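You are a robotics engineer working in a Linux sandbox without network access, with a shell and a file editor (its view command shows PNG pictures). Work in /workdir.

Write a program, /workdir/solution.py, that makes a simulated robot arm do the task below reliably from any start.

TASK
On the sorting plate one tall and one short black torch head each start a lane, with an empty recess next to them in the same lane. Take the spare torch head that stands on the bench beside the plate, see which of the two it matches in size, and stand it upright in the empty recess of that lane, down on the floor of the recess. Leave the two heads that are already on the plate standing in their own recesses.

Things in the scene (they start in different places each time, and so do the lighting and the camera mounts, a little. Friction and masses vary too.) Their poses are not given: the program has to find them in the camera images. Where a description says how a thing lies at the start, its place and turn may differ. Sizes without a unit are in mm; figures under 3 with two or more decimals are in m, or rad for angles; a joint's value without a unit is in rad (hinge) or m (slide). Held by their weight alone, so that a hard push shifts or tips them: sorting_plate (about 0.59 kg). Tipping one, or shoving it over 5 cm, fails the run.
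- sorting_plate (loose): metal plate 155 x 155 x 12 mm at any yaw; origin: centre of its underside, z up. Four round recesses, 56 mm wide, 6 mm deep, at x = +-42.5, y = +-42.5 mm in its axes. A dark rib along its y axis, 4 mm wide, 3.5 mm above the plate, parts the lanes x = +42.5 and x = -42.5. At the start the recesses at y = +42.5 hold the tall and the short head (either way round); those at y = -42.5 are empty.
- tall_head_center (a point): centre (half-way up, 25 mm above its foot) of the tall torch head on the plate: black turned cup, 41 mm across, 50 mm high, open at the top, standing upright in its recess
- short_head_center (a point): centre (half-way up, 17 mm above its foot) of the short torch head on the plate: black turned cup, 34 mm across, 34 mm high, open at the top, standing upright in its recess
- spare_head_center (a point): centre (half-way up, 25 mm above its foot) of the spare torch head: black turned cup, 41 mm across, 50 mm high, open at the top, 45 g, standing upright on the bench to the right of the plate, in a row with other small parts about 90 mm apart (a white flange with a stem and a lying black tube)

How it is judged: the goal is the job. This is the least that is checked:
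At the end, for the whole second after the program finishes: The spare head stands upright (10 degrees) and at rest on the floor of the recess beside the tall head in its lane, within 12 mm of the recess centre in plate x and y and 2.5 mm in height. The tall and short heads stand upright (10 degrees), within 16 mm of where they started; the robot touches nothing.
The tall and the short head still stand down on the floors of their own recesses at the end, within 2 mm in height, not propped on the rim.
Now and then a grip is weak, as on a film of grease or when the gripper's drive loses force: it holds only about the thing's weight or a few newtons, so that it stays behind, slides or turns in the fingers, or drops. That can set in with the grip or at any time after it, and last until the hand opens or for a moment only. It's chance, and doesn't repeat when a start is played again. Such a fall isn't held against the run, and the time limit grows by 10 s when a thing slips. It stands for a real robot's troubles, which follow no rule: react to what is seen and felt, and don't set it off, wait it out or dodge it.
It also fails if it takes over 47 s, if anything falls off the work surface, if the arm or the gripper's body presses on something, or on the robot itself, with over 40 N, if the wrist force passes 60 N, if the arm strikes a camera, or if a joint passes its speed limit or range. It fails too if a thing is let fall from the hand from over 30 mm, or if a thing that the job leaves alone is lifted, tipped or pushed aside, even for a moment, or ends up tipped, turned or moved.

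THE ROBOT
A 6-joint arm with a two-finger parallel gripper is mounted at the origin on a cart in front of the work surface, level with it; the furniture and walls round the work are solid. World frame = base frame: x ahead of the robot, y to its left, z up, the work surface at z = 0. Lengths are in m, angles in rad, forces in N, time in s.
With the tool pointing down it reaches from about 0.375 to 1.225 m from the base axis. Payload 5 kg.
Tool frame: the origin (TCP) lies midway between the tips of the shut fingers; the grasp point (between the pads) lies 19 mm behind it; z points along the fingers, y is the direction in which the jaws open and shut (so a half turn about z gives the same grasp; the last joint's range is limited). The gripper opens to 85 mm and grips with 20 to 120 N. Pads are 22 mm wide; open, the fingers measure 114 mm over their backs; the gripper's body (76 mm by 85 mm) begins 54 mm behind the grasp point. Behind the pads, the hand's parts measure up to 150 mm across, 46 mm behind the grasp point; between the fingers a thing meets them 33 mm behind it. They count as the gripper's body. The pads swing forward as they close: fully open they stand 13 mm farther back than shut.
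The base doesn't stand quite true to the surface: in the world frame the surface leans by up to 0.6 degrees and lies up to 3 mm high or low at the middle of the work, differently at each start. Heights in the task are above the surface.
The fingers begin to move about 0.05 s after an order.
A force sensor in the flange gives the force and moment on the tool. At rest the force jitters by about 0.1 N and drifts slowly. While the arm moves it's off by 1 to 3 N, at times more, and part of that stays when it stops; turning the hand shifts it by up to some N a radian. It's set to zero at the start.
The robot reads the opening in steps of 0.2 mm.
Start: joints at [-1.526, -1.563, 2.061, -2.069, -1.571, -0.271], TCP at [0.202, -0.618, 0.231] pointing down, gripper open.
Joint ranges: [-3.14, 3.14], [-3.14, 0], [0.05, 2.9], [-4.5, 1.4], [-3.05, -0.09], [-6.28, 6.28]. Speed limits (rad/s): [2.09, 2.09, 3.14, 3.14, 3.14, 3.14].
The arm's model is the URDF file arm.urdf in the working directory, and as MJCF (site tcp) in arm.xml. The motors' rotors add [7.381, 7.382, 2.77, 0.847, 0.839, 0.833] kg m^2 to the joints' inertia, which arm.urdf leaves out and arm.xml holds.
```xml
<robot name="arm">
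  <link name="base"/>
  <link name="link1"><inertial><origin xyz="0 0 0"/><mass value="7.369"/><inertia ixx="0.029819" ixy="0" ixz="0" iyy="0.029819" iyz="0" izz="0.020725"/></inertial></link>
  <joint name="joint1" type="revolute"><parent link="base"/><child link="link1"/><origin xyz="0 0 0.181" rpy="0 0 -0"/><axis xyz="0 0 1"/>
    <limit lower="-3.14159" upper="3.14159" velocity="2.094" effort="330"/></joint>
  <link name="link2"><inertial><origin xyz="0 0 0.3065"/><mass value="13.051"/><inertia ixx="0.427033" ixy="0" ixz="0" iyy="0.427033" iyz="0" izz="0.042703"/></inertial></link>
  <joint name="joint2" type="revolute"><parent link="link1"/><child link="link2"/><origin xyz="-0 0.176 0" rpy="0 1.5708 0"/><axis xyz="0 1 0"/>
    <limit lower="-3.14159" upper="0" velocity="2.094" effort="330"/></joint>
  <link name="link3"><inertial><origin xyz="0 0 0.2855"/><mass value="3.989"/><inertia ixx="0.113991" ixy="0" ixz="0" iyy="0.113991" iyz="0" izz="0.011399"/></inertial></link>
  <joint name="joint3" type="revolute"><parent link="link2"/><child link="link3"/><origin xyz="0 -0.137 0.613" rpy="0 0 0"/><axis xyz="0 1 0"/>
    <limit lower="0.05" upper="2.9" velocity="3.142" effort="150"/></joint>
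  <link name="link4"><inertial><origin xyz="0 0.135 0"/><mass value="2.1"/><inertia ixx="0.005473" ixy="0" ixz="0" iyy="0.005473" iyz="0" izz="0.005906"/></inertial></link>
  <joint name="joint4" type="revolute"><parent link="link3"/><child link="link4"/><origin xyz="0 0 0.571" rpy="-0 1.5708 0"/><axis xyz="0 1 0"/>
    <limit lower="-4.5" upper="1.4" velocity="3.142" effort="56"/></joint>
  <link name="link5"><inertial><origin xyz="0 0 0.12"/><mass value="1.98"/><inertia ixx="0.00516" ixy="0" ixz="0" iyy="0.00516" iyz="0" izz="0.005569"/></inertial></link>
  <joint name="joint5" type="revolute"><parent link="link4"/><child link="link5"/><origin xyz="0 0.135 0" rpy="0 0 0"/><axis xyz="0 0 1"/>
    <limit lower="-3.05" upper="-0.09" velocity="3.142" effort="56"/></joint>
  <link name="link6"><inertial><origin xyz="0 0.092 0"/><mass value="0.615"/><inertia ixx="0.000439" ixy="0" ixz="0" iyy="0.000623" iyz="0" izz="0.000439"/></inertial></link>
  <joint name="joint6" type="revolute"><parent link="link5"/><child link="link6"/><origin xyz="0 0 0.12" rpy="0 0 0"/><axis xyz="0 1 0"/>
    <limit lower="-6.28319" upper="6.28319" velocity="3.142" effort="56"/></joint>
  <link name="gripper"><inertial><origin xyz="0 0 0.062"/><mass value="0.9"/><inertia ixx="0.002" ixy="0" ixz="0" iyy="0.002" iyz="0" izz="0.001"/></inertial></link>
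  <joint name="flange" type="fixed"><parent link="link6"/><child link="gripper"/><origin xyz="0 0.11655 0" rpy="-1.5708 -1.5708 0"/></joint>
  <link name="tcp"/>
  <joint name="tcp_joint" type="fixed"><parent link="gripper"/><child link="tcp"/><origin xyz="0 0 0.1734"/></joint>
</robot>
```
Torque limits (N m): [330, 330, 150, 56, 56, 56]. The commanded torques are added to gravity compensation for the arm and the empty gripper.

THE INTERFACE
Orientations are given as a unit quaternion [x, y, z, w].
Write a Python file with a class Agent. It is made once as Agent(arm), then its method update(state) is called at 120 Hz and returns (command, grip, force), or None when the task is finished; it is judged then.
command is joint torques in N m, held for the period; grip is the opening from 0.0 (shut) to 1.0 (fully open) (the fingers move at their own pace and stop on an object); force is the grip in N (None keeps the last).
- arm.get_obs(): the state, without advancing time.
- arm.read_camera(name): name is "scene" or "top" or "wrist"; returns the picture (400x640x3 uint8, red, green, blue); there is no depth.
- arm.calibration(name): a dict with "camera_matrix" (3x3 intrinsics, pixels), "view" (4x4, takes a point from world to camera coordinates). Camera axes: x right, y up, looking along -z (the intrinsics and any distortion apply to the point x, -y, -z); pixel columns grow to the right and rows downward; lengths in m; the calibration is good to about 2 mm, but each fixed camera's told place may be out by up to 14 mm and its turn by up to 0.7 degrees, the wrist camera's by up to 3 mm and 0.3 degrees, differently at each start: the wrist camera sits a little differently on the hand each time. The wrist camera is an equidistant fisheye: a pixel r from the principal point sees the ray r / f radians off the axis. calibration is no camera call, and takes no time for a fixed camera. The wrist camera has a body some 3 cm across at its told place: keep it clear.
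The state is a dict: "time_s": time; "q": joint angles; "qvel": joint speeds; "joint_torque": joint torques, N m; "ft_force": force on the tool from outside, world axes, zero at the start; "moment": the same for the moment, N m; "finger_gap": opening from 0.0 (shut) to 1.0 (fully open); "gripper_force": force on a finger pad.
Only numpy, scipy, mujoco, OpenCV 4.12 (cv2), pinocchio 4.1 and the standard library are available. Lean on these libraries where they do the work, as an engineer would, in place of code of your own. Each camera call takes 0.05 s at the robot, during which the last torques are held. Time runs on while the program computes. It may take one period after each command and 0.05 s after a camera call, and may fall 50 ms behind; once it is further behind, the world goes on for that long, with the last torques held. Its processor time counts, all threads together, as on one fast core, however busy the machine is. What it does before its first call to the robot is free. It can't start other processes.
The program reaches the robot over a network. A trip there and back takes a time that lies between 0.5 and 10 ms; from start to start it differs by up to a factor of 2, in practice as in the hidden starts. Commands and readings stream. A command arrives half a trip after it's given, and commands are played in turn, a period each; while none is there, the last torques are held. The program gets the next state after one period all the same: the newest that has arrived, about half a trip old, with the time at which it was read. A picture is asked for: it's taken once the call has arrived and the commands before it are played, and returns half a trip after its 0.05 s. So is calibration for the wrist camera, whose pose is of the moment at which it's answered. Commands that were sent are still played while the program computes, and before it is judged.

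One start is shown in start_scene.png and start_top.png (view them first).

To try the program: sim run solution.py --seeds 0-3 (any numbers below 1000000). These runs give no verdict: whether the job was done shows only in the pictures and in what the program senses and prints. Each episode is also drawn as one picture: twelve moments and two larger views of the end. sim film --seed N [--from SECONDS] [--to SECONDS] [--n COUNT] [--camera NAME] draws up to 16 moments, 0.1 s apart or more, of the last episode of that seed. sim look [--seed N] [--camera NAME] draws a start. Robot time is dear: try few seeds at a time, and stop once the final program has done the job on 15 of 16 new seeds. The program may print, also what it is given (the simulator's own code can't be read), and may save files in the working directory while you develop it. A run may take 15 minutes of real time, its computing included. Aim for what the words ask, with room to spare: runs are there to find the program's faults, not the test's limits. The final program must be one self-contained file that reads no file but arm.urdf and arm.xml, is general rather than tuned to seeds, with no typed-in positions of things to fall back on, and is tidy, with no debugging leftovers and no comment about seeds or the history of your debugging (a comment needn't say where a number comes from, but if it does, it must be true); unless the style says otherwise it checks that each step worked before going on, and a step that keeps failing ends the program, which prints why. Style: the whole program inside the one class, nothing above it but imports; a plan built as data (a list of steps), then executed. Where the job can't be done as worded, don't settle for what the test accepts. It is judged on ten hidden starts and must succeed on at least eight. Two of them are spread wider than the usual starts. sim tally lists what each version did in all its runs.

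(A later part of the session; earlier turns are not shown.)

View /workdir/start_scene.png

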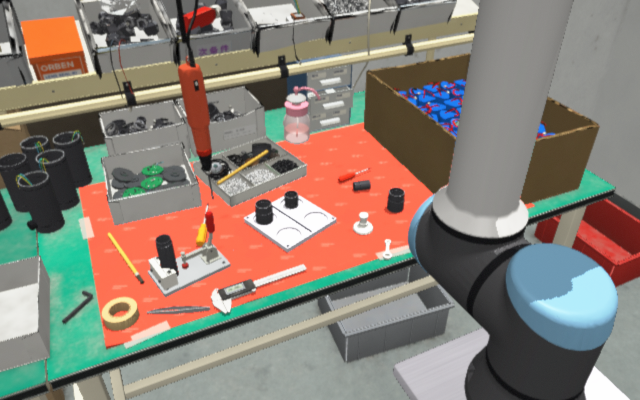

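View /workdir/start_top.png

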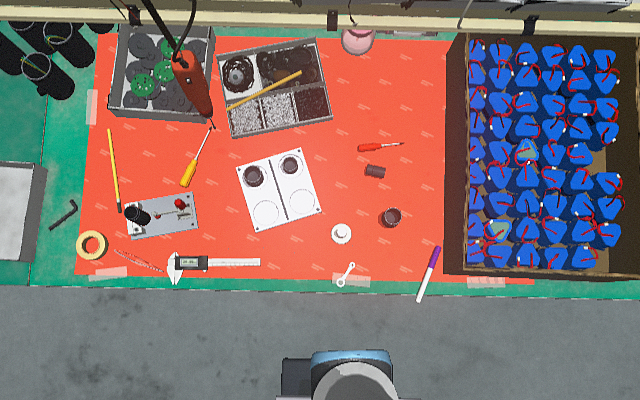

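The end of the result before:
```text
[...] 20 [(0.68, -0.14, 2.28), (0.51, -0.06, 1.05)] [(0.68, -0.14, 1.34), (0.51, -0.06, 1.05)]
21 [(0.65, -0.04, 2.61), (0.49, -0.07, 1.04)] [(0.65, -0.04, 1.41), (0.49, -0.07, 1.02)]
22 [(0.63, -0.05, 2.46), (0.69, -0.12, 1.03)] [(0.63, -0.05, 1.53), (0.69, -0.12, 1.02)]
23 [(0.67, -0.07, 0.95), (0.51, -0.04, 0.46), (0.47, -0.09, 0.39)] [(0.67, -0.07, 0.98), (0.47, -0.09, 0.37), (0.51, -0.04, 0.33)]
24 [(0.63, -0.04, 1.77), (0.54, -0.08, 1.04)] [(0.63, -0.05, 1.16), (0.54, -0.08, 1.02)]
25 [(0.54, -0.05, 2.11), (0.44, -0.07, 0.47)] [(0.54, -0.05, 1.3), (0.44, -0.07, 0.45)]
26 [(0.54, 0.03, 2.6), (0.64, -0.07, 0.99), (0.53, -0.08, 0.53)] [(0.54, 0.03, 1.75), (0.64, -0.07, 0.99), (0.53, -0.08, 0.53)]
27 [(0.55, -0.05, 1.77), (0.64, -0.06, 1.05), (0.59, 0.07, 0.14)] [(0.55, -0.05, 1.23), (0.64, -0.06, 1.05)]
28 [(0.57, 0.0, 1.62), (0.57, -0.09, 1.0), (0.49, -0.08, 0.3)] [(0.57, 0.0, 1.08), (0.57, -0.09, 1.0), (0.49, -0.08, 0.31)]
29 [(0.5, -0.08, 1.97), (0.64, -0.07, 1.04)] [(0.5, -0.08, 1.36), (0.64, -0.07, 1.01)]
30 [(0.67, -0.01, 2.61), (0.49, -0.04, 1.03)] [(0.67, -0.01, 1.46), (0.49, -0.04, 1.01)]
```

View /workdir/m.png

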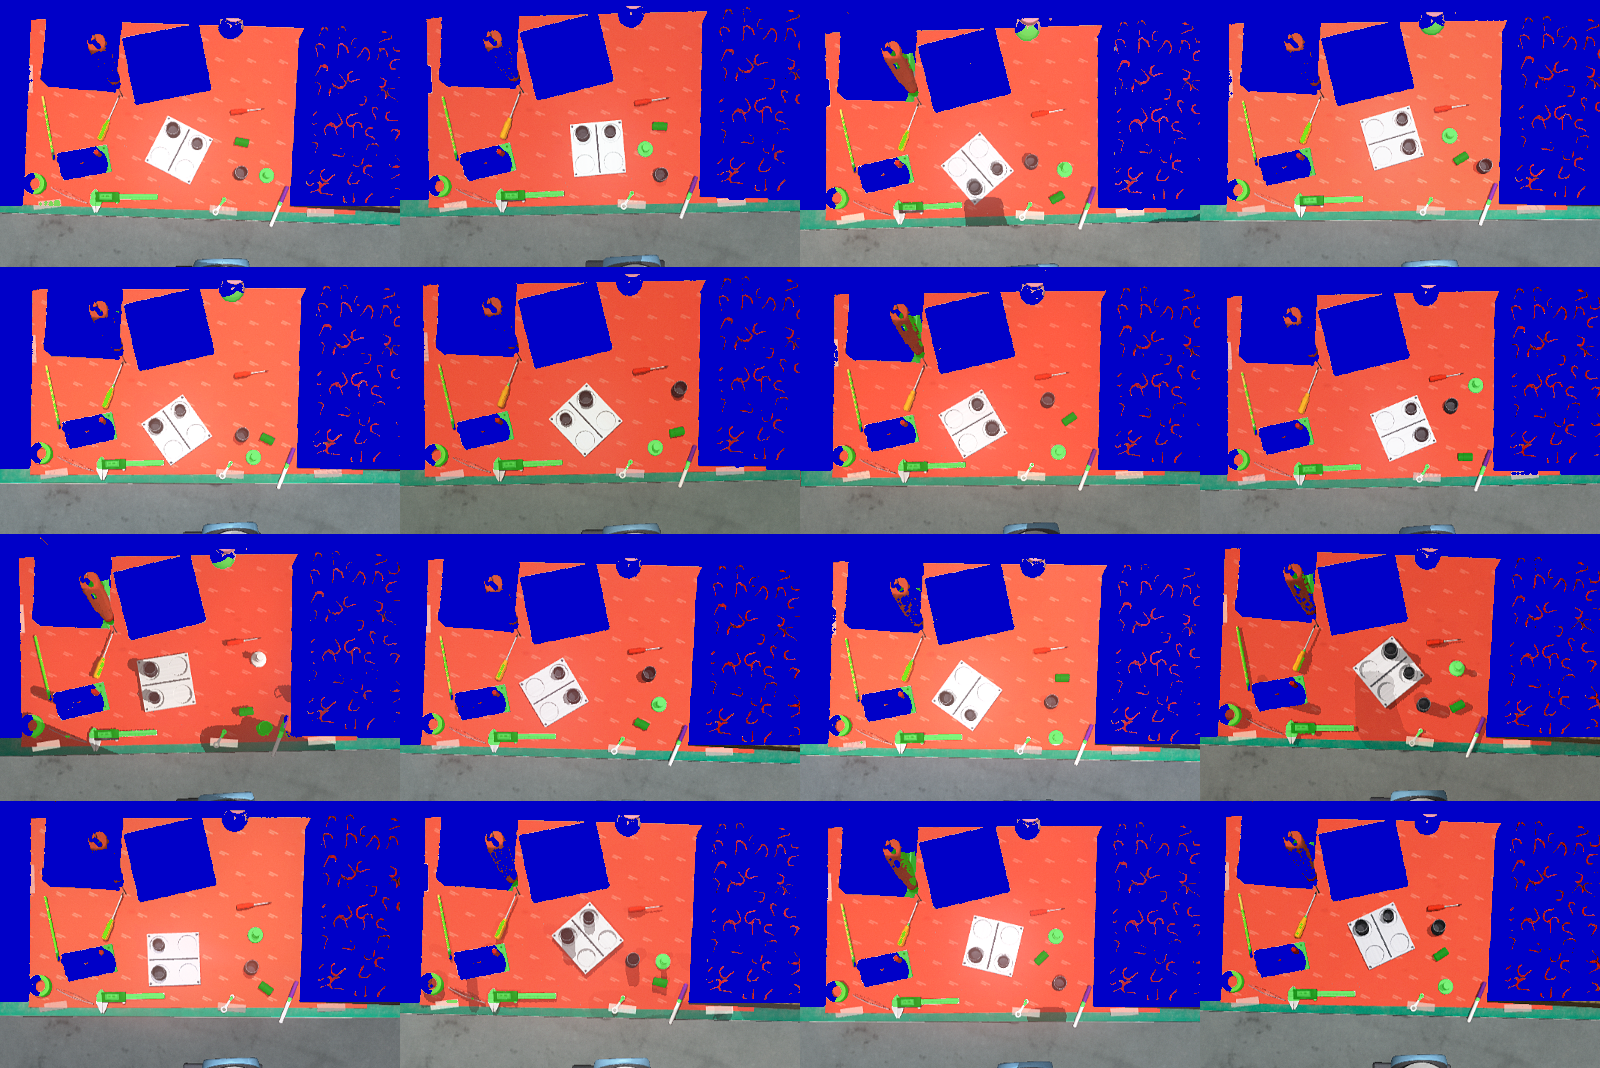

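```bash
cd /workdir; PYTHONPATH=dev python3 - <<'E'
from ed import *
edit(
('lightness = cv2.morphologyEx(self.lightness(bench), cv2.MORPH_OPEN, self.disc(0.003))','red = cv2.morphologyEx(bench[..., 0], cv2.MORPH_OPEN, self.disc(0.003))'),
('np.zeros(lightness.shape)','np.zeros(red.shape)'),
('np.arange(4.4, 6.2, 0.15)','np.geomspace(40, 210, 13)'),
('dark = lightness < level','dark = (red < level) & (bench[..., 0] - bench[..., 1] < 85)'),
('self.disc(0.046) - self.disc(0.038, 0.046)','self.disc(0.042) - self.disc(0.033, 0.042)'),
('- 0.5 * share(dark, ring) - 0.7 * elsewhere - 0.65','- 0.7 * share(dark, ring) - 0.4 * elsewhere - 0.6'),
)
E
python3 dev/det.py
```

```text
log_53661.pkl [(0.51, 0.54, 0.15)] [(0.5, -0.05, 2.06), (0.54, 0.54, 0.32)] [(0.6, 0.24, 1.47), (0.54, 0.54, 0.34), (0.54, 0.54, 0.34), (0.49, 0.22, 0.31)]
log_68925.pkl [] [(0.53, -0.15, 0.67)] [(0.53, -0.15, 0.4)] []
log_82826.pkl [(0.67, -0.14, 1.69), (0.57, 0.07, 0.79)] [(0.67, -0.14, 2.07), (0.56, 0.07, 0.78)] [(0.57, 0.09, 1.12)]
log_90663.pkl [(0.61, -0.07, 1.96)] [(0.61, -0.07, 2.17)] [(0.57, 0.04, 2.2)]
log_s2.pkl [(0.56, 0.02, 2.83)] [(0.56, 0.02, 2.63), (0.53, 0.55, 0.13), (0.54, 0.55, 0.13), (0.53, 0.55, 0.13)] [(0.59, 0.24, 3.75), (0.54, 0.55, 0.23)]
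1 [(0.49, -0.11, 2.51)] [(0.49, -0.11, 1.39)]
2 [(0.53, -0.03, 2.51)] [(0.53, -0.03, 1.3)]
3 [(0.58, 0.03, 2.42)] [(0.58, 0.03, 1.19)]
4 [(0.7, -0.13, 2.39)] [(0.7, -0.13, 1.41)]
5 [(0.56, -0.03, 2.09)] [(0.56, -0.03, 1.0)]
6 [(0.56, -0.08, 1.91)] [(0.56, -0.08, 0.95)]
7 [(0.63, -0.05, 1.79)] [(0.63, -0.05, 1.03)]
8 [(0.65, -0.11, 3.01)] [(0.65, -0.11, 1.64)]
9 [(0.51, 0.03, 1.5)] [(0.51, 0.03, 0.8)]
10 [(0.54, -0.14, 2.06)] [(0.54, -0.14, 1.3)]
11 [(0.58, -0.11, 1.68)] [(0.58, -0.11, 0.99)]
12 [(0.57, -0.15, 3.59)] [(0.57, -0.15, 1.95)]
15 [(0.53, -0.02, 1.85)] [(0.53, -0.02, 0.94)]
16 [(0.52, -0.08, 1.75)] [(0.52, -0.08, 1.01)]
17 [(0.56, 0.01, 2.08)] [(0.56, 0.0, 1.01)]
18 [(0.55, -0.15, 1.38)] [(0.55, -0.15, 0.71)]
19 [(0.54, -0.03, 1.9)] [(0.54, -0.03, 0.96)]
20 [(0.68, -0.14, 2.26)] [(0.68, -0.14, 1.46)]
21 [(0.65, -0.04, 2.38)] [(0.65, -0.04, 1.3)]
22 [(0.63, -0.05, 2.34)] [(0.63, -0.05, 1.23)]
23 [(0.47, -0.09, 1.22)] [(0.47, -0.09, 1.33)]
24 [(0.63, -0.05, 1.68)] [(0.63, -0.05, 0.97)]
25 [(0.54, -0.05, 1.87)] [(0.54, -0.05, 0.89)]
26 [(0.54, 0.03, 2.93)] [(0.54, 0.03, 1.83)]
27 [(0.55, -0.05, 1.44)] [(0.55, -0.05, 0.81)]
28 [(0.57, 0.0, 1.55)] [(0.57, 0.0, 0.89)]
29 [(0.5, -0.08, 1.64)] [(0.5, -0.08, 0.92)]
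30 [(0.67, -0.01, 2.6)] [(0.67, -0.01, 1.26)]
```

```bash
cd /workdir; PYTHONPATH=dev python3 - <<'E'
from ed import *
edit(('dark = (red < level) & (bench[..., 0] - bench[..., 1] < 85)','dark = red < level'),
('''                 if all(np.linalg.norm(xy - head.xy) > 0.028 for head in self.lane_heads)]''',
'''                 if all(np.linalg.norm(xy - head.xy) > 0.028 for head in self.lane_heads)
                 and self.obstacles(xy[None])["bulky"][0] > 0]'''),
('that is not one of the two starting the lanes."""','other than those starting the lanes and bulky clutter."""'))
E
python3 dev/det.py | cut -c1-330;  cat solution.py dev/log.py > dev/run.py && sim run dev/run.py --seeds 9,20,23,15
```

```text
log_53661.pkl [(0.5, -0.05, 1.02), (0.51, 0.54, 0.14)] [(0.5, -0.05, 2.04), (0.54, 0.54, 0.35)] [(0.6, 0.24, 1.47), (0.54, 0.54, 0.38)]
log_68925.pkl [(0.53, -0.15, 0.75)] [(0.53, -0.15, 1.04)] [(0.53, -0.15, 1.07), (0.71, 0.14, 0.13)] [(0.53, -0.15, 0.72)]
log_82826.pkl [(0.67, -0.14, 1.73), (0.57, 0.07, 0.26), (0.5, 0.09, 0.13)] [(0.67, -0.14, 2.07), (0.56, 0.07, 0.27), (0.49, 0.09, 0.12)] [(0.57, 0.09, 1.05), (0.48, 0.09, 0.13)]
log_90663.pkl [(0.61, -0.07, 1.97)] [(0.61, -0.07, 2.19)] [(0.57, 0.04, 2.2)]
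log_s2.pkl [(0.56, 0.02, 2.75), (0.58, -0.09, 0.13), (0.58, -0.09, 0.13)] [(0.56, 0.02, 2.58), (0.53, 0.55, 0.12), (0.54, 0.55, 0.12), (0.53, 0.55, 0.12)] [(0.59, 0.24, 3.75), (0.54, 0.55, 0.21), (0.56, -0.07, 0.16)]
1 [(0.49, -0.11, 2.53)] [(0.49, -0.11, 1.46)]
2 [(0.53, -0.03, 2.51)] [(0.53, -0.03, 1.32)]
3 [(0.58, 0.03, 2.31)] [(0.58, 0.03, 1.2)]
4 [(0.7, -0.13, 2.42)] [(0.7, -0.13, 1.44)]
5 [(0.56, -0.03, 2.12)] [(0.56, -0.03, 1.03)]
6 [(0.56, -0.08, 1.94)] [(0.56, -0.08, 0.98)]
7 [(0.63, -0.05, 1.81), (0.68, -0.11, 0.16)] [(0.63, -0.05, 1.08)]
8 [(0.65, -0.11, 3.03)] [(0.65, -0.11, 1.66)]
9 [(0.51, 0.03, 1.57)] [(0.51, 0.03, 0.86)]
10 [(0.54, -0.14, 2.13)] [(0.54, -0.14, 1.35)]
11 [(0.58, -0.11, 1.71)] [(0.58, -0.11, 1.03)]
12 [(0.57, -0.15, 3.37), (0.63, -0.06, 0.41)] [(0.57, -0.15, 1.83), (0.63, -0.06, 0.18)]
15 [(0.53, -0.02, 1.86)] [(0.53, -0.02, 0.94)]
16 [(0.52, -0.08, 1.8)] [(0.52, -0.08, 1.06)]
17 [(0.56, 0.01, 2.2)] [(0.56, 0.01, 1.09)]
18 [(0.55, -0.15, 1.4)] [(0.55, -0.15, 0.71)]
19 [(0.54, -0.03, 1.94)] [(0.54, -0.03, 0.98)]
20 [(0.68, -0.14, 2.25), (0.55, -0.13, 0.14)] [(0.68, -0.14, 1.48)]
21 [(0.65, -0.04, 2.44)] [(0.65, -0.04, 1.33)]
22 [(0.63, -0.05, 2.36)] [(0.63, -0.05, 1.26)]
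23 [(0.47, -0.09, 1.01), (0.51, -0.04, 0.3)] [(0.47, -0.09, 0.58), (0.51, -0.04, 0.25)]
24 [(0.63, -0.04, 1.71)] [(0.63, -0.04, 1.02)]
25 [(0.54, -0.05, 1.92)] [(0.54, -0.05, 0.93)]
26 [(0.54, 0.03, 2.65), (0.53, -0.08, 0.56)] [(0.54, 0.03, 1.65), (0.53, -0.08, 0.58)]
27 [(0.55, -0.05, 1.46)] [(0.55, -0.05, 0.89)]
28 [(0.57, 0.0, 1.51), (0.49, -0.08, 0.33)] [(0.57, 0.0, 0.97)]
29 [(0.5, -0.08, 1.69)] [(0.5, -0.08, 1.01)]
30 [(0.67, -0.01, 2.66)] [(0.67, -0.01, 1.31)]
seed 9: ran (20.35 s, 1.03 s of it while the program computed)
  peaks (forces smoothed over 0.04 s; joint_speed as a share of its limit): {'wrist_N': 8.22, 'joint_speed': 0.7}
  printed:
     spare [ 0.5278 -0.1439  0.025 ] [0. 0. 1.] plate [0.5353 0.0826 1.7417]
    Diameters: spare 40.8 mm, matching head 40.5 mm, other head 33.4 mm
     yaws [75, 135] h 0.075 len 0.28
     touch dz -0.9
     spare [0.57   0.1326 0.031 ] [0. 0. 1.] plate [0.5353 0.0826 1.7413]
    Checked: the spare is upright, 0.9 mm from the recess centre
    Done: the spare head stands in the recess of the matching lane.
     survey 0.0, measur 0.2, locate 5.0, match_ 6.9, plan_t 7.0, grasp 7.0, carry 8.8, seat 12.9, releas 15.1, review 16.3, locate 17.6, check_ 18.9
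     Q 0.98 0.89 0.94 1.00(z26 t1.3) 1.00 0.99 1.00 0.91 0.92 0.84(z30 t1.1) 0.80
     marks first [ 1.5  4.  40. ] min [ 1.  4. 37.] max [ 1.5  4.5 40. ]
     id 68925
seed 20: ran (29.32 s, 2.62 s of it while the program computed)
  peaks (forces smoothed over 0.04 s; joint_speed as a share of its limit): {'wrist_N': 12.49, 'joint_speed': 0.7}
  printed:
     spare [ 0.4441 -0.1202  0.025 ] [0. 0. 1.] plate [0.5874 0.172  0.1441]
    Diameters: spare 40.8 mm, matching head 40.8 mm, other head 33.4 mm
     yaws [75, 105] h 0.026 len 0.46
    10.8 s: step 'carry' failed: the head slipped in the fingers
    17.6 s: step 'locate spare again' failed: the spare head's outline does not fit the pictures
    21.0 s: step 'locate spare again' failed: the spare head's outline does not fit the pictures
    24.3 s: step 'locate spare again' failed: the spare head's outline does not fit the pictures
    27.7 s: step 'locate spare again' failed: the spare head's outline does not fit the pictures
    Giving up: step 'locate spare again' keeps failing: the spare head's outline does not fit the pictures
     survey 0.0, measur 0.2, locate 5.3, match_ 7.1, plan_t 7.2, grasp 7.3, carry 9.1, set_do 10.8, releas 12.3, review 13.5, locate 15.1, review 17.6, locate 19.2, review 21.0, locate 22.6, review 24.3, locate 26.0
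     Q 0.99 0.98 0.86 0.91(z27 t1.5) 0.90 0.92 1.00 0.91 0.86 0.09(z31 t3.7) 0.09 0.16(z18 t28.7) 0.18(z18 t25.1) 0.13(z22 t14.2) 0.11(z22 t10.5) 1.00 0.97 0.92 0.44(z22 t20.1) 0.38(z11 t5.1) 0.20(z14 t11.5) 0.28(z22 t9.8) 0.22(z17 t6.3) 1.00 0.97 0.92 0.41(z22 t21.3) 0.41(z11 t5.9) 0.22(z19 t1.6) 0.27(z21 t7.5) 0.20(z20 t6.6) 0.98 0.95 0.89 0.42(z20 t18.7) 0.33(z15 t8.2) 0.23(z14 t11.9) 0.30(z19 t13.3) 0.27(z19 t15.3)
     marks first [ 1.  3. 40.] min [-7.5  3.  40. ] max [ 1.5  3.5 40. ]
     id 71075
seed 23: ran (18.21 s, 1.11 s of it while the program computed)
  peaks (forces smoothed over 0.04 s; joint_speed as a share of its limit): {'wrist_N': 8.65, 'joint_speed': 0.7}
  printed:
     spare [ 0.5124 -0.0069  0.025 ] [0. 0. 1.] plate [0.6113 0.1031 3.8555]
    Diameters: spare 40.8 mm, matching head 40.2 mm, other head 33.3 mm
     yaws [150, 150] h 0.026 len 0.20
     touch dz -0.2
     spare [0.6159 0.1628 0.031 ] [0. 0. 1.] plate [0.6115 0.1029 3.8546]
    Checked: the spare is upright, 0.1 mm from the recess centre
    Done: the spare head stands in the recess of the matching lane.
     survey 0.0, measur 0.2, locate 5.2, match_ 6.6, plan_t 6.7, grasp 6.7, carry 8.5, seat 11.4, releas 12.9, review 14.2, locate 15.3, check_ 16.8
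     Q 0.99 0.91 0.95 0.92(z27 t0.2) 0.91 0.83 0.95 0.95 0.94 0.88(z33 t1.5) 0.80
     marks first [ 4.  8. 40.] min [ 4.  8. 40.] max [ 4.  8. 40.]
     id 59516
seed 15: ran (19.9 s, 1.1 s of it while the program computed)
  peaks (forces smoothed over 0.04 s; joint_speed as a share of its limit): {'wrist_N': 8.26, 'joint_speed': 0.7}
  printed:
     spare [ 0.5317 -0.1576  0.025 ] [0. 0. 1.] plate [0.6185 0.1151 3.4228]
    Diameters: spare 40.3 mm, matching head 39.5 mm, other head 33.0 mm
     yaws [90, 105] h 0.026 len 0.34
     touch dz 2.8
     spare [0.5662 0.1449 0.031 ] [0. 0. 1.] plate [0.6186 0.1151 3.4229]
    Checked: the spare is upright, 0.8 mm from the recess centre
    Done: the spare head stands in the recess of the matching lane.
     survey 0.0, measur 0.2, locate 5.2, match_ 7.0, plan_t 7.1, grasp 7.1, carry 8.9, seat 13.1, releas 14.4, review 15.6, locate 17.1, check_ 18.5
     Q 1.00 0.92 0.84 0.96(z22 t1.2) 0.97 0.98 1.00 0.95 0.81 0.97(z28 t0.7) 0.96
     marks first [-2.  -0.5 36.3] min [-2.5 -1.  32.2] max [-2.  -0.5 36.5]
     id 5203
seed 9 drawn, picture: /workdir/pics/film_14_9.png
seed 15 drawn, picture: /workdir/pics/film_14_15.png
seed 20 drawn, picture: /workdir/pics/film_14_20.png
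seed 23 drawn, picture: /workdir/pics/film_14_23.png
4 run
```

```bash
cd /workdir; python3 dev/show.py 71075 10.3 20 all; python3 - <<'E'
import pickle,numpy as np
cal,L,P,M=pickle.load(open('log_71075.pkl','rb'));print(np.array(M).round(2))
for s,c in L[::3]:
    if 10.4<s['time_s']<12.6:print(s['time_s'],c,s['ft_force'].round(1),round(s['finger_gap']*85,1),round(s['gripper_force'],1))
E
```

View /workdir/m.png

```text
[[ 9.07  1.    3.   40.  ]
 [ 9.23  1.    3.5  40.  ]
 [ 9.35  1.    3.   40.  ]
 [ 9.47  1.    3.5  40.  ]
 [ 9.59  1.    3.   40.  ]
 [ 9.71  1.    3.5  40.  ]
 [ 9.86  1.    3.5  40.  ]
 [ 9.98  1.5   3.5  40.  ]
 [10.1   1.    3.5  40.  ]
 [10.22  1.5   3.5  40.  ]
 [10.34  1.5   3.5  40.  ]
 [10.46  1.5   3.5  40.  ]
 [10.58 -3.    3.5  40.  ]
 [10.7  -7.5   3.5  40.  ]]
10.4667 carry [-0.2 -7.2 -0.4] 39.0 45.2
10.4917 carry [ 0.3 -7.7  0.2] 39.0 45.2
10.5167 carry [-0.2 -7.6 -0.5] 39.0 45.2
10.6 carry [ 0.4 -7.  -0. ] 39.0 45.2
10.625 carry [-0.5 -6.4 -0.3] 39.0 45.2
10.65 carry [-0.2 -6.1 -0.3] 39.0 45.2
10.725 carry [-1.1 -5.8 -0.2] 39.0 45.2
10.75 carry [-1.  -5.6  0.3] 39.0 45.2
10.775 carry [-0.7 -5.2  0.1] 39.0 45.2
10.8 carry [-1.4 -5.3  0.3] 39.0 45.2
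10.825 set_down [-0.9 -6.5  0.3] 39.0 45.2
10.85 set_down [-0.6 -6.4  0.2] 39.0 45.2
10.875 set_down [-0.4 -6.9  0.3] 39.0 45.2
10.9 set_down [-0.7 -6.7 -0.1] 39.0 45.2
10.925 set_down [-0.6 -6.7  0.1] 39.0 45.2
10.95 set_down [-0.5 -6.9  0.2] 39.0 45.2
10.975 set_down [-0.5 -6.8 -0.2] 39.0 45.2
11.0 set_down [-0.5 -7.  -0.1] 39.0 45.2
11.025 set_down [-0.6 -6.6  0.3] 39.0 45.2
11.05 set_down [-0.7 -6.7  0.2] 39.0 45.2
11.075 set_down [-0.7 -7.1  0.3] 39.0 45.2
11.1 set_down [-1.1 -7.3  0.2] 39.0 45.2
11.125 set_down [-0.8 -7.2  0.6] 39.0 45.2
11.15 set_down [-0.2 -6.7  0.5] 39.0 45.2
11.175 set_down [-0.4 -6.5  0.7] 39.0 45.2
11.2 set_down [-0.4 -6.6  1. ] 39.0 45.2
11.225 set_down [-0.6 -6.4  0.7] 39.0 45.2
11.25 set_down [-0.8 -6.4  0.7] 39.0 45.2
11.275 set_down [-0.6 -6.3  0.7] 39.0 45.2
11.3 set_down [-0.7 -6.2  0.8] 39.0 45.2
11.325 set_down [-0.5 -6.1  0.8] 39.0 45.2
11.35 set_down [-0.  -6.1  0.8] 39.0 45.2
11.375 set_down [ 0.3 -6.4  0.5] 39.0 45.2
11.4 set_down [ 0.  -7.1  0.5] 39.0 45.2
11.425 set_down [ 0.2 -6.9  0.2] 39.0 45.2
11.45 set_down [-0.1 -6.6 -0.3] 39.0 45.2
11.475 set_down [ 0.2 -6.9  0.2] 39.0 45.2
11.5 set_down [ 0.3 -6.6 -0.2] 39.0 45.2
11.525 set_down [ 0.3 -6.7  0.4] 39.0 45.2
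11.55 set_down [ 0.1 -6.9  0.3] 39.0 45.2
11.575 set_down [ 0.1 -6.5  0.7] 39.0 45.2
11.6 set_down [ 0.  -6.1  0.3] 39.0 45.2
11.625 set_down [ 0.3 -6.1  0.6] 39.0 45.2
11.65 set_down [-0.2 -5.5  0.4] 39.0 45.2
11.675 set_down [ 0.1 -5.4  0.2] 39.0 45.2
11.7 set_down [ 0.4 -6.2  0.4] 39.0 45.2
11.725 set_down [ 0.5 -6.4  0.4] 39.0 45.2
11.75 set_down [-0.1 -6.   0.3] 39.0 45.2
11.775 set_down [-0.3 -6.  -0.2] 39.0 45.2
11.8 set_down [-0.4 -5.9 -0.1] 39.0 45.2
11.825 set_down [-0.5 -5.7  0. ] 39.0 45.2
11.85 set_down [-0.3 -6.2  0.1] 39.0 45.2
11.875 set_down [-0.2 -5.9 -0. ] 39.0 45.2
11.9 set_down [-0.3 -6.2  0.4] 39.0 45.2
11.925 set_down [-0.8 -5.8 -0. ] 39.0 45.2
11.95 set_down [-0.8 -6.   0.5] 39.0 45.2
11.975 set_down [-0.6 -6.6  0.4] 39.0 45.2
12.0 set_down [-0.4 -6.5  0.2] 39.0 45.2
12.025 set_down [-0.5 -6.9 -0. ] 39.0 45.2
12.05 set_down [-0.7 -7.   0.1] 39.0 45.2
12.075 set_down [-0.5 -6.7  0.5] 39.0 45.2
12.1 set_down [-0.3 -6.7  0.3] 39.0 45.2
12.125 set_down [ 0.2 -6.8  0.2] 39.0 45.2
12.15 set_down [-0. -7.  0.] 39.0 45.2
12.175 set_down [-0.2 -6.9 -0. ] 39.0 45.2
12.2 set_down [-0.5 -6.7 -0. ] 39.0 45.2
12.225 set_down [-0.6 -6.6 -0.3] 39.0 45.2
12.25 set_down [-7.2 -3.8 27.4] 39.0 48.9
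12.275 set_down [-0.7 -6.4  6.7] 39.0 45.9
12.3 release [-0.2 -6.6  1.5] 39.0 45.3
12.325 release [-0.5 -6.8  0.5] 39.0 45.3
12.35 release [-0.3 -7.2  0.5] 40.4 2.3
12.375 release [-0.4 -6.9  0.8] 43.6 0.0
12.4 release [-0.7 -6.9  0.7] 47.3 0.0
12.425 release [-0.4 -6.8  0.6] 51.0 0.0
12.45 release [-0.9 -6.5  0.4] 54.6 0.0
12.475 release [-0.7 -6.3  0.6] 58.3 0.0
12.5 release [-0.7 -6.6  0.4] 61.8 0.0
12.525 release [-1.2 -6.8  0.1] 64.3 0.0
12.55 release [-0.8 -6.9  0.5] 65.0 0.0
12.575 release [-0.7 -6.5  0.3] 65.0 0.0
```

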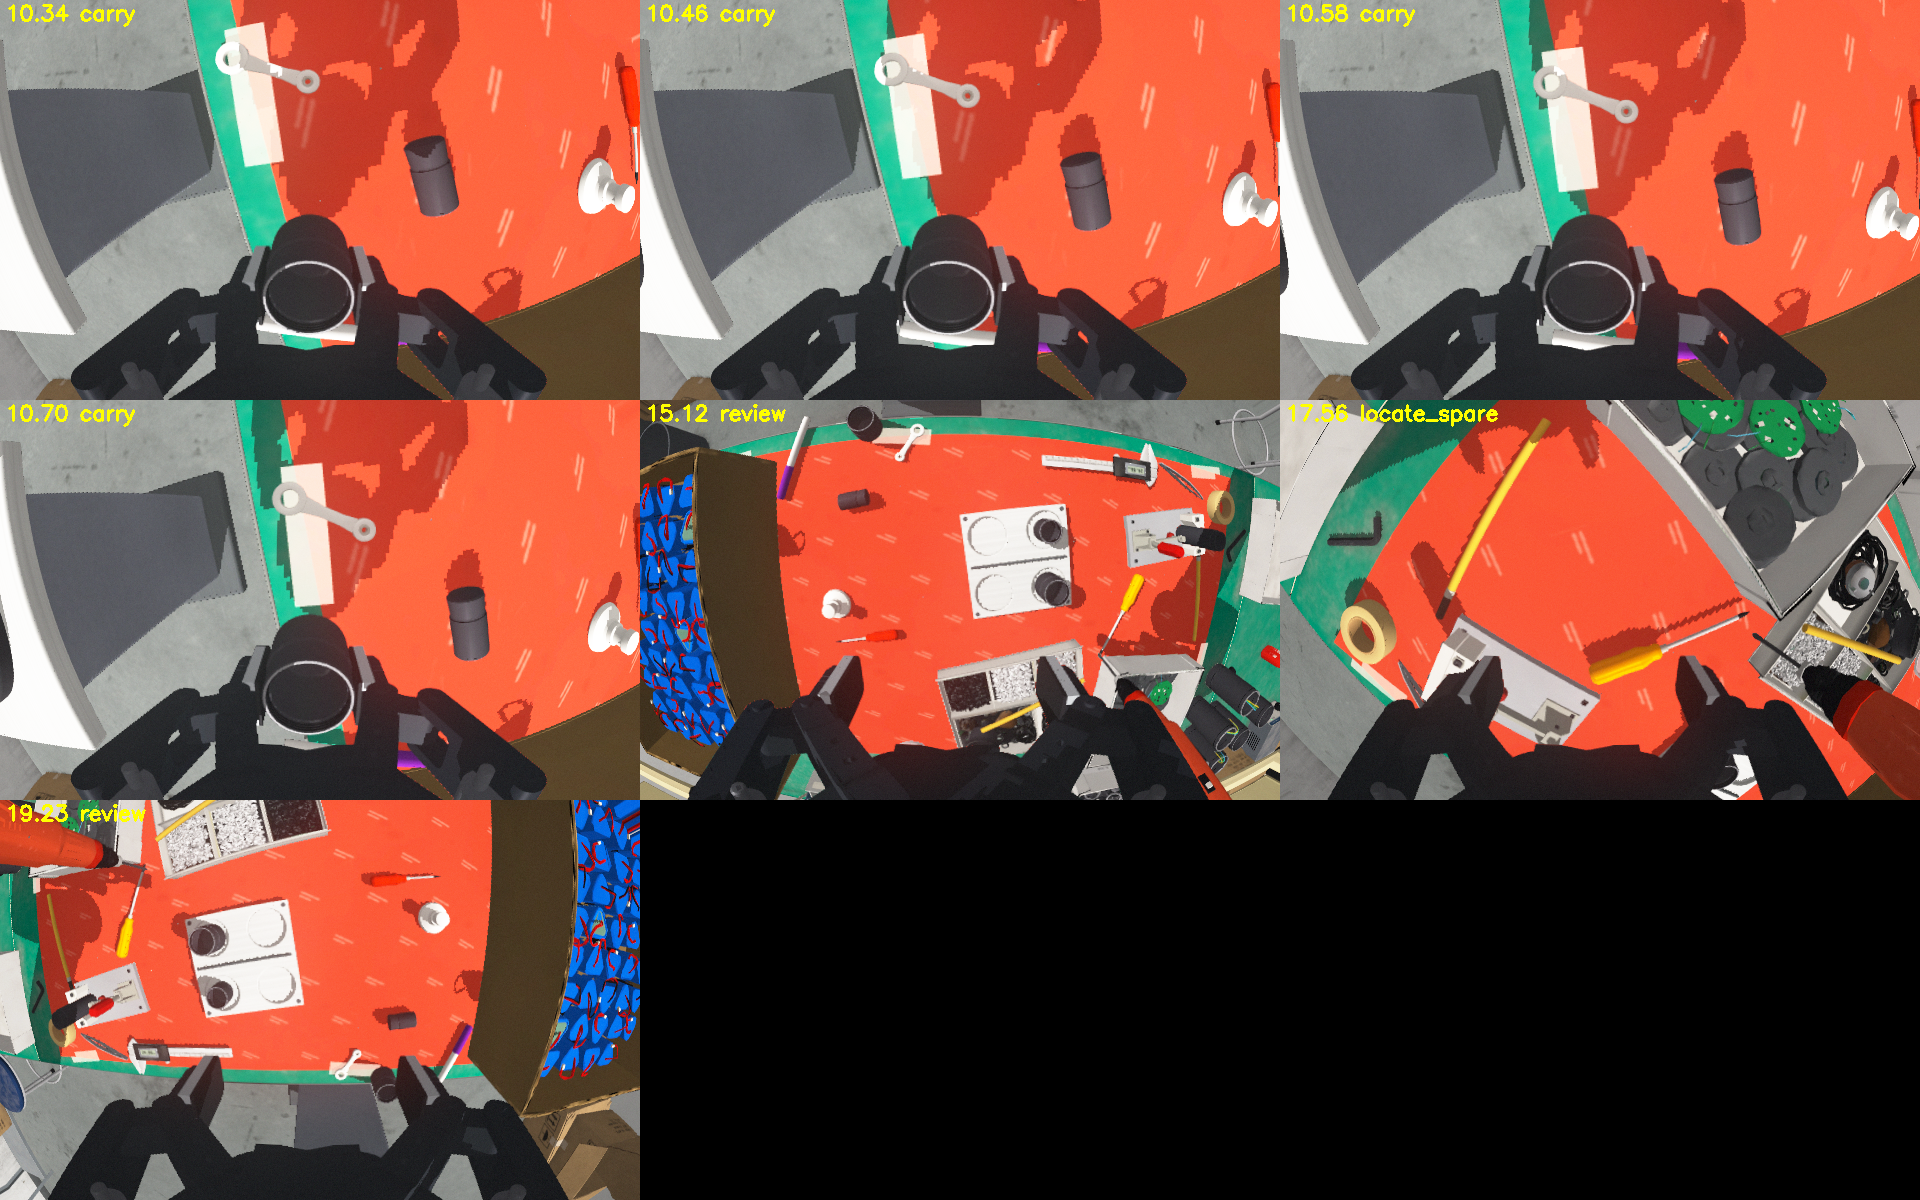

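```bash
cd /workdir; PYTHONPATH=dev python3 - <<'E'
from ed import *
edit(
(between('    def held_marks','    # ------------------------------------------------------------------ grasps'),'''    def held_rim(self, view):
        """By how many rows the held head's rim lies off its expected place, and how bright it is."""
        rings = self.head_rings(view.carrier @ np.linalg.inv(self.transfer.hold), self.size)
        between_pads = np.abs((rings - view.carrier[:3, 3]) @ view.carrier[:3, 1]) < 0.35 * self.size[0]
        foot, _, rim = (self.project(view, ring[keep]) for ring, keep in zip(rings, between_pads))
        near_side = (rim[:, 1] < rim[:, 1].mean()) == (foot[:, 1].mean() < rim[:, 1].mean())
        rows = np.arange(-20.0, 20.1, 0.5)
        arcs = rim[near_side] + np.outer(rows, [0, 1])[:, None]
        brightness = np.sqrt(self.sample(self.thin_lines(view.image), arcs)).mean(1) ** 2
        return SimpleNamespace(row=rows[brightness.argmax()], brightness=brightness.max())

    def slipped(self, view):
        """Sliding or turning in the fingers moves the rim in the wrist picture."""
        rim = self.held_rim(view)
        return abs(rim.row - self.rim.row) > self.SLIP_PIXELS or rim.brightness < 0.25 * self.rim.brightness

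'''),
('self.marks = self.held_marks(','self.rim = self.held_rim('),
('self.marks = None       # how the held head looked when it was gripped',"self.rim = None         # how the held head's rim looked when it was gripped"),
('return np.log(image[..., 0] + 40) + cls.redness(image)','return np.log(np.maximum(image[..., 0], image[..., 1]) + 40) + cls.redness(image).clip(0)'),
('Much higher on both mat and plate','Much higher on bench, mat and plate'),
(between('    def find_heads','    def map_clutter'),'''    def in_sight(self, view, points):
        """Whether points show in a picture with some margin, and ahead of the fingertips."""
        rows = self.project(view, points)[..., 1]
        last = self.project(view, view.carrier[:3, 3])[1] if view.camera.on_wrist else len(view.image)
        return (rows > 12) & (rows < last - 12)

    def head_scores(self, view):
        """Map of how much each place looks like a dark blob as wide as the spare, on mat or plate.

        A blob scores by the range of thresholds over which it stands out, whatever the glare.
        """
        bench = self.bench_map(view, self.size[1] / 2)
        light = cv2.morphologyEx(np.maximum(bench[..., 0], bench[..., 1]), cv2.MORPH_OPEN, self.disc(0.003))
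        core = self.disc(0.45 * self.size[0])
        ring = self.disc(0.042) - self.disc(0.033, 0.042)

        def share(mask, kernel):
            return cv2.filter2D(mask.astype(np.float32), -1, kernel / kernel.sum())

        elsewhere = share(~self.is_mat(bench) & (self.plate_distance(self.grid) > 0.005), ring)
        score = np.zeros(light.shape)
        for level in np.geomspace(40, 210, 13):
            dark = light < level
            score += (share(dark, core) ** 3 - 0.7 * share(dark, ring) - 0.4 * elsewhere - 0.6).clip(0)
        return cv2.blur(score, (3, 3)) * self.in_sight(view, np.insert(self.grid, 2, self.size[1] / 2, axis=-1))

    def find_spare(self, views, weight):
        """Rough pose of the best head-like blob, given a map of how likely each place is."""
        score = weight * np.max([self.head_scores(view) for view in views], 0)
        self.require(score.max() > 0.1, "the spare head is not in sight")
        return self.pose([*self.grid.reshape(-1, 2)[score.argmax()], self.size[1] / 2])

    def find_spare_near(self, xy):
        """Find the spare in the wrist pictures, away from the other heads and bulky clutter."""
        near = self.obstacles(self.grid)
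        free = (near["heads"][0] > 0.01) & (near["bulky"][0] > 0.005)
        return self.find_spare(self.views, free / (1 + np.sum((self.grid - xy) ** 2, -1) / 0.15 ** 2))

'''),
(between('        beside = [xy','        self.clutter = self.map'),'''        to_the_right = (self.grid[..., 1] < self.plate[1]) & (self.plate_distance(self.grid) > 0.01)
        self.spare = self.find_spare([view], to_the_right)
'''),
('self.find_spare(self.views[-1])','self.find_spare_near(self.spare[:2, 3])'),
('self.find_spare(self.views[0])','self.find_spare_near(self.spare[:2, 3])'),
('''        self.views.append((yield from self.look("wrist")))
        self.spare = self.fit_spare()''','''        earlier = [view for view in self.views if self.in_sight(view, self.spare[:3, 3])]
        self.views = [*earlier, (yield from self.look("wrist"))]
        self.spare = self.fit_spare()'''),
('''        if self.finger_gap() > self.size[0] / 2:
''','''        self.spare[:2, 3] = self.hand_pose(self.q_ref)[:2, 3]
        if self.finger_gap() > self.size[0] / 2:
'''),
(between('        options = self.reachable([self.pointing_down(position','    def head_rings'),'''        ahead = self.spare[0, 3] - self.plate[0]
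        poses = [self.pointing_down(position, yaw) for yaw in self.angles(2)
                 if not facing_spare or ahead * np.cos(yaw) > -0.07]
        return min(self.reachable(poses, self.q_ref), key=lambda option: abs(option[1][5] - self.q_ref[5]))[0]

'''),
('def survey_pose(self):','def survey_pose(self, facing_spare):'),
('overhead = self.survey_pose()','overhead = self.survey_pose(facing_spare=False)'),
('self.move(self.survey_pose(),','self.move(self.survey_pose(facing_spare=True),'),
('''        things = ~mat & (self.grid[..., 0] > self.grid[open_mat > 0, 0].min() + 0.015)
''','''        front = self.grid[open_mat > 0, 0].min()
        things = ~mat & (self.grid[..., 0] > front + 0.015)
'''),
('bulky=bulky, plate_seen','bulky=bulky, front=front, plate_seen'),
('"""Maps of the distance to small and to bulky things, plate and spare left out."""','"""The mat\'s front edge, and maps of the distance to things other than plate and spare."""'),
(between('    def find_route','    # ------------------------------------------------------------------ arm and'),'''    def find_route(self, start, goal):
        """Path of the head's foot: low and round the other parts where it can, else over them."""
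        t = np.linspace(0, 1, 40)[:, None]
        line = start + t * (goal - start)
        if self.spare[2, 2] < 0.9:
            return np.insert(line, 2, self.HIGH_CARRY, axis=1)
        bends = np.array(list(product(np.linspace(-0.2, 0.2, 9), repeat=4))).reshape(-1, 2, 1, 2)
        routes = line + 3 * t * (1 - t) * ((1 - t) * bends[:, 0] + t * bends[:, 1])
        near, radius = self.obstacles(routes), self.size[0] / 2
        rooms = {"small": near["small"][0] - radius - 0.004,
                 "heads": near["heads"][0] - radius - 0.018,
                 "bulky": near["bulky"][0] - 0.085,
                 "front": routes[..., 0] - self.clutter.front - self.clutter.shift[0] - 0.05}
        lacking = {kind: (room[:, [0, -1]].min(1).clip(max=0.015) - room.min(1)).clip(0)
                   for kind, room in rooms.items()}
        length = np.linalg.norm(np.diff(routes, axis=1), axis=-1).sum(1)
        best = np.argmin(length + 0.1 * np.abs(bends).sum((1, 2, 3)) + 20 * (lacking["bulky"] + lacking["front"])
                         + 12 * lacking["small"].clip(max=0.01) + 25 * lacking["heads"].clip(max=0.01))

        heights = np.full(len(t), self.LOW_CARRY)
        for kind in ("small", "heads"):
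            if lacking[kind][best] > 0.002 and rooms[kind][best].min() < 0.006:
                heights[rooms[kind][best] < 0.012] = near[kind][1] + 0.014
        window = 2 * int(0.025 * len(t) / max(length[best], 0.05) + 1) + 1
        heights = ndimage.gaussian_filter1d(ndimage.maximum_filter1d(heights, window), window / 4, mode="nearest")
        return np.column_stack([routes[best], heights + radius * np.linalg.norm(self.spare[:2, 2])])

'''),
('route, height = self.find_route','route = self.find_route'),
(', route=route, height=height)',', route=route)'),
(between('        height = transfer.height','        yield from self.follow(path, self.CARRY'),'''        seated = transfer.place @ np.linalg.inv(transfer.hold)
        centres = transfer.route + [0, 0, self.size[1] / 2]
        path = [self.turned(self.spare, seated, share, centre) @ transfer.hold
                for share, centre in zip(np.linspace(0, 1, len(centres)), centres)]
        yield from self.move(path[0], self.CARRY_SPEED, watch=True)
'''),
('2 * self.TOUCH_SPEED','1.5 * self.TOUCH_SPEED'),
)
s=open('dev/log.py').read()
s=s.replace('held_marks','held_rim').replace('m.edge,m.rim,m.rim_strength','m.row,m.brightness').replace("t.height,","t.route[:,2].max().round(3),")
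open('dev/log.py','w').write(s)
E
cat solution.py dev/log.py > dev/run.py && sim run dev/run.py --seeds 20,9,17,25
```

```text
seed 20: ran (20.82 s, 1.43 s of it while the program computed)
  peaks (forces smoothed over 0.04 s; joint_speed as a share of its limit): {'wrist_N': 9.65, 'joint_speed': 0.7}
  printed:
     spare [ 0.4441 -0.1202  0.025 ] [0. 0. 1.] plate [0.5874 0.172  0.1441]
    Diameters: spare 40.9 mm, matching head 40.8 mm, other head 33.4 mm
     yaws [75, 105] h 0.054 len 0.33
     touch dz -0.1
     spare [0.6363 0.1368 0.031 ] [0. 0. 1.] plate [0.5873 0.1718 0.143 ]
    Checked: the spare is upright, 1.3 mm from the recess centre
    Done: the spare head stands in the recess of the matching lane.
     survey 0.0, measur 0.2, locate 5.3, match_ 7.4, plan_t 7.5, grasp 7.6, carry 9.4, seat 13.7, releas 15.2, review 16.4, locate 17.9, check_ 19.4
     Q 0.99 0.98 0.86 0.99(z27 t1.2) 0.98 1.00 1.00 0.95 0.86 0.86(z31 t1.9) 0.85
     marks first [  4.5 157.1] min [ 4.5 48.9] max [  5.  157.1]
     id 71075
seed 9: ran (29.0 s, 1.9 s of it while the program computed)
  peaks (forces smoothed over 0.04 s; joint_speed as a share of its limit): {'wrist_N': 8.63, 'joint_speed': 0.7}
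  printed:
     spare [ 0.5278 -0.144   0.025 ] [0. 0. 1.] plate [0.5353 0.0826 1.7419]
    Diameters: spare 40.8 mm, matching head 40.5 mm, other head 33.4 mm
     yaws [75, 135] h 0.054 len 0.29
    9.7 s: step 'carry' failed: the head slipped in the fingers
     spare [ 0.5278 -0.1447  0.025 ] [0. 0. 1.] plate [0.5353 0.0826 1.7424]
    16.1 s: step 'check result' failed: the spare is upright, 279.6 mm from the recess centre
     yaws [75, 135] h 0.054 len 0.29
     touch dz 2.7
    25.8 s: step 'review' failed: a head does not stand upright where it should
     spare [0.5701 0.1326 0.031 ] [0. 0. 1.] plate [0.5353 0.0827 1.7407]
    Checked: the spare is upright, 0.8 mm from the recess centre
    Done: the spare head stands in the recess of the matching lane.
     survey 0.0, measur 0.2, locate 5.1, match_ 7.2, plan_t 7.3, grasp 7.4, carry 9.2, set_do 9.7, releas 11.6, review 12.8, locate 14.3, check_ 16.0, plan_t 16.1, grasp 16.2, carry 17.9, seat 21.9, releas 23.3, review 24.5, review 25.8, locate 26.1, check_ 27.5
     Q 0.98 0.91 0.94 1.00(z26 t1.2) 1.00 0.99 0.97 0.98 0.78 1.00(z28 t2.0) 1.00 1.00 0.38 1.00 0.95 0.97 0.81(z30 t1.0) 0.83
     marks first [  4.5 101.3] min [-9.  34.9] max [  5.5 104.2]
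     id 68925
seed 17: ran (19.32 s, 1.38 s of it while the program computed)
  peaks (forces smoothed over 0.04 s; joint_speed as a share of its limit): {'wrist_N': 7.42, 'joint_speed': 0.7}
  printed:
     spare [ 0.6451 -0.1468  0.025 ] [0. 0. 1.] plate [0.5621 0.1314 5.4509]
    Diameters: spare 40.4 mm, matching head 39.8 mm, other head 33.0 mm
     yaws [90, 90] h 0.026 len 0.23
     touch dz 1.9
     spare [0.5595 0.0722 0.031 ] [0. 0. 1.] plate [0.5619 0.1317 5.4519]
    Checked: the spare is upright, 0.7 mm from the recess centre
    Done: the spare head stands in the recess of the matching lane.
     survey 0.0, measur 0.2, locate 5.2, match_ 7.1, plan_t 7.3, grasp 7.3, carry 9.3, seat 12.4, releas 13.8, review 15.0, locate 16.5, check_ 17.8
     Q 1.00 0.95 0.88 0.90(z23 t1.0) 0.83 0.91 1.00 0.94 0.92 0.77(z30 t1.8) 0.77
     marks first [ 1.5 65.8] min [ 1.5 44.7] max [ 1.5 68.4]
     id 81291
seed 25: ran (17.6 s, 1.33 s of it while the program computed)
  peaks (forces smoothed over 0.04 s; joint_speed as a share of its limit): {'wrist_N': 7.29, 'joint_speed': 0.7}
  printed:
     spare [ 0.5483 -0.0266  0.025 ] [0. 0. 1.] plate [0.6141 0.1107 5.4556]
    Diameters: spare 40.2 mm, matching head 39.9 mm, other head 33.0 mm
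     yaws [150, 180] h 0.026 len 0.14
     touch dz -0.1
     spare [0.555  0.1135 0.031 ] [0. 0. 1.] plate [0.614  0.1105 5.4547]
    Checked: the spare is upright, 1.1 mm from the recess centre
    Done: the spare head stands in the recess of the matching lane.
     survey 0.0, measur 0.2, locate 5.2, match_ 6.8, plan_t 6.9, grasp 6.9, carry 8.7, seat 11.0, releas 12.6, review 13.8, locate 14.8, check_ 16.2
     Q 0.97 0.91 0.91 0.91(z24 t1.2) 0.88 0.93 0.98 0.89 0.92 0.81(z33 t3.1) 0.79
     marks first [ 6.5 69.3] min [ 6.5 69.3] max [  6.5 173.6]
     id 84618
seed 9 drawn, picture: /workdir/pics/film_18_9.png
seed 17 drawn, picture: /workdir/pics/film_18_17.png
seed 20 drawn, picture: /workdir/pics/film_18_20.png
seed 25 drawn, picture: /workdir/pics/film_18_25.png
4 run
```

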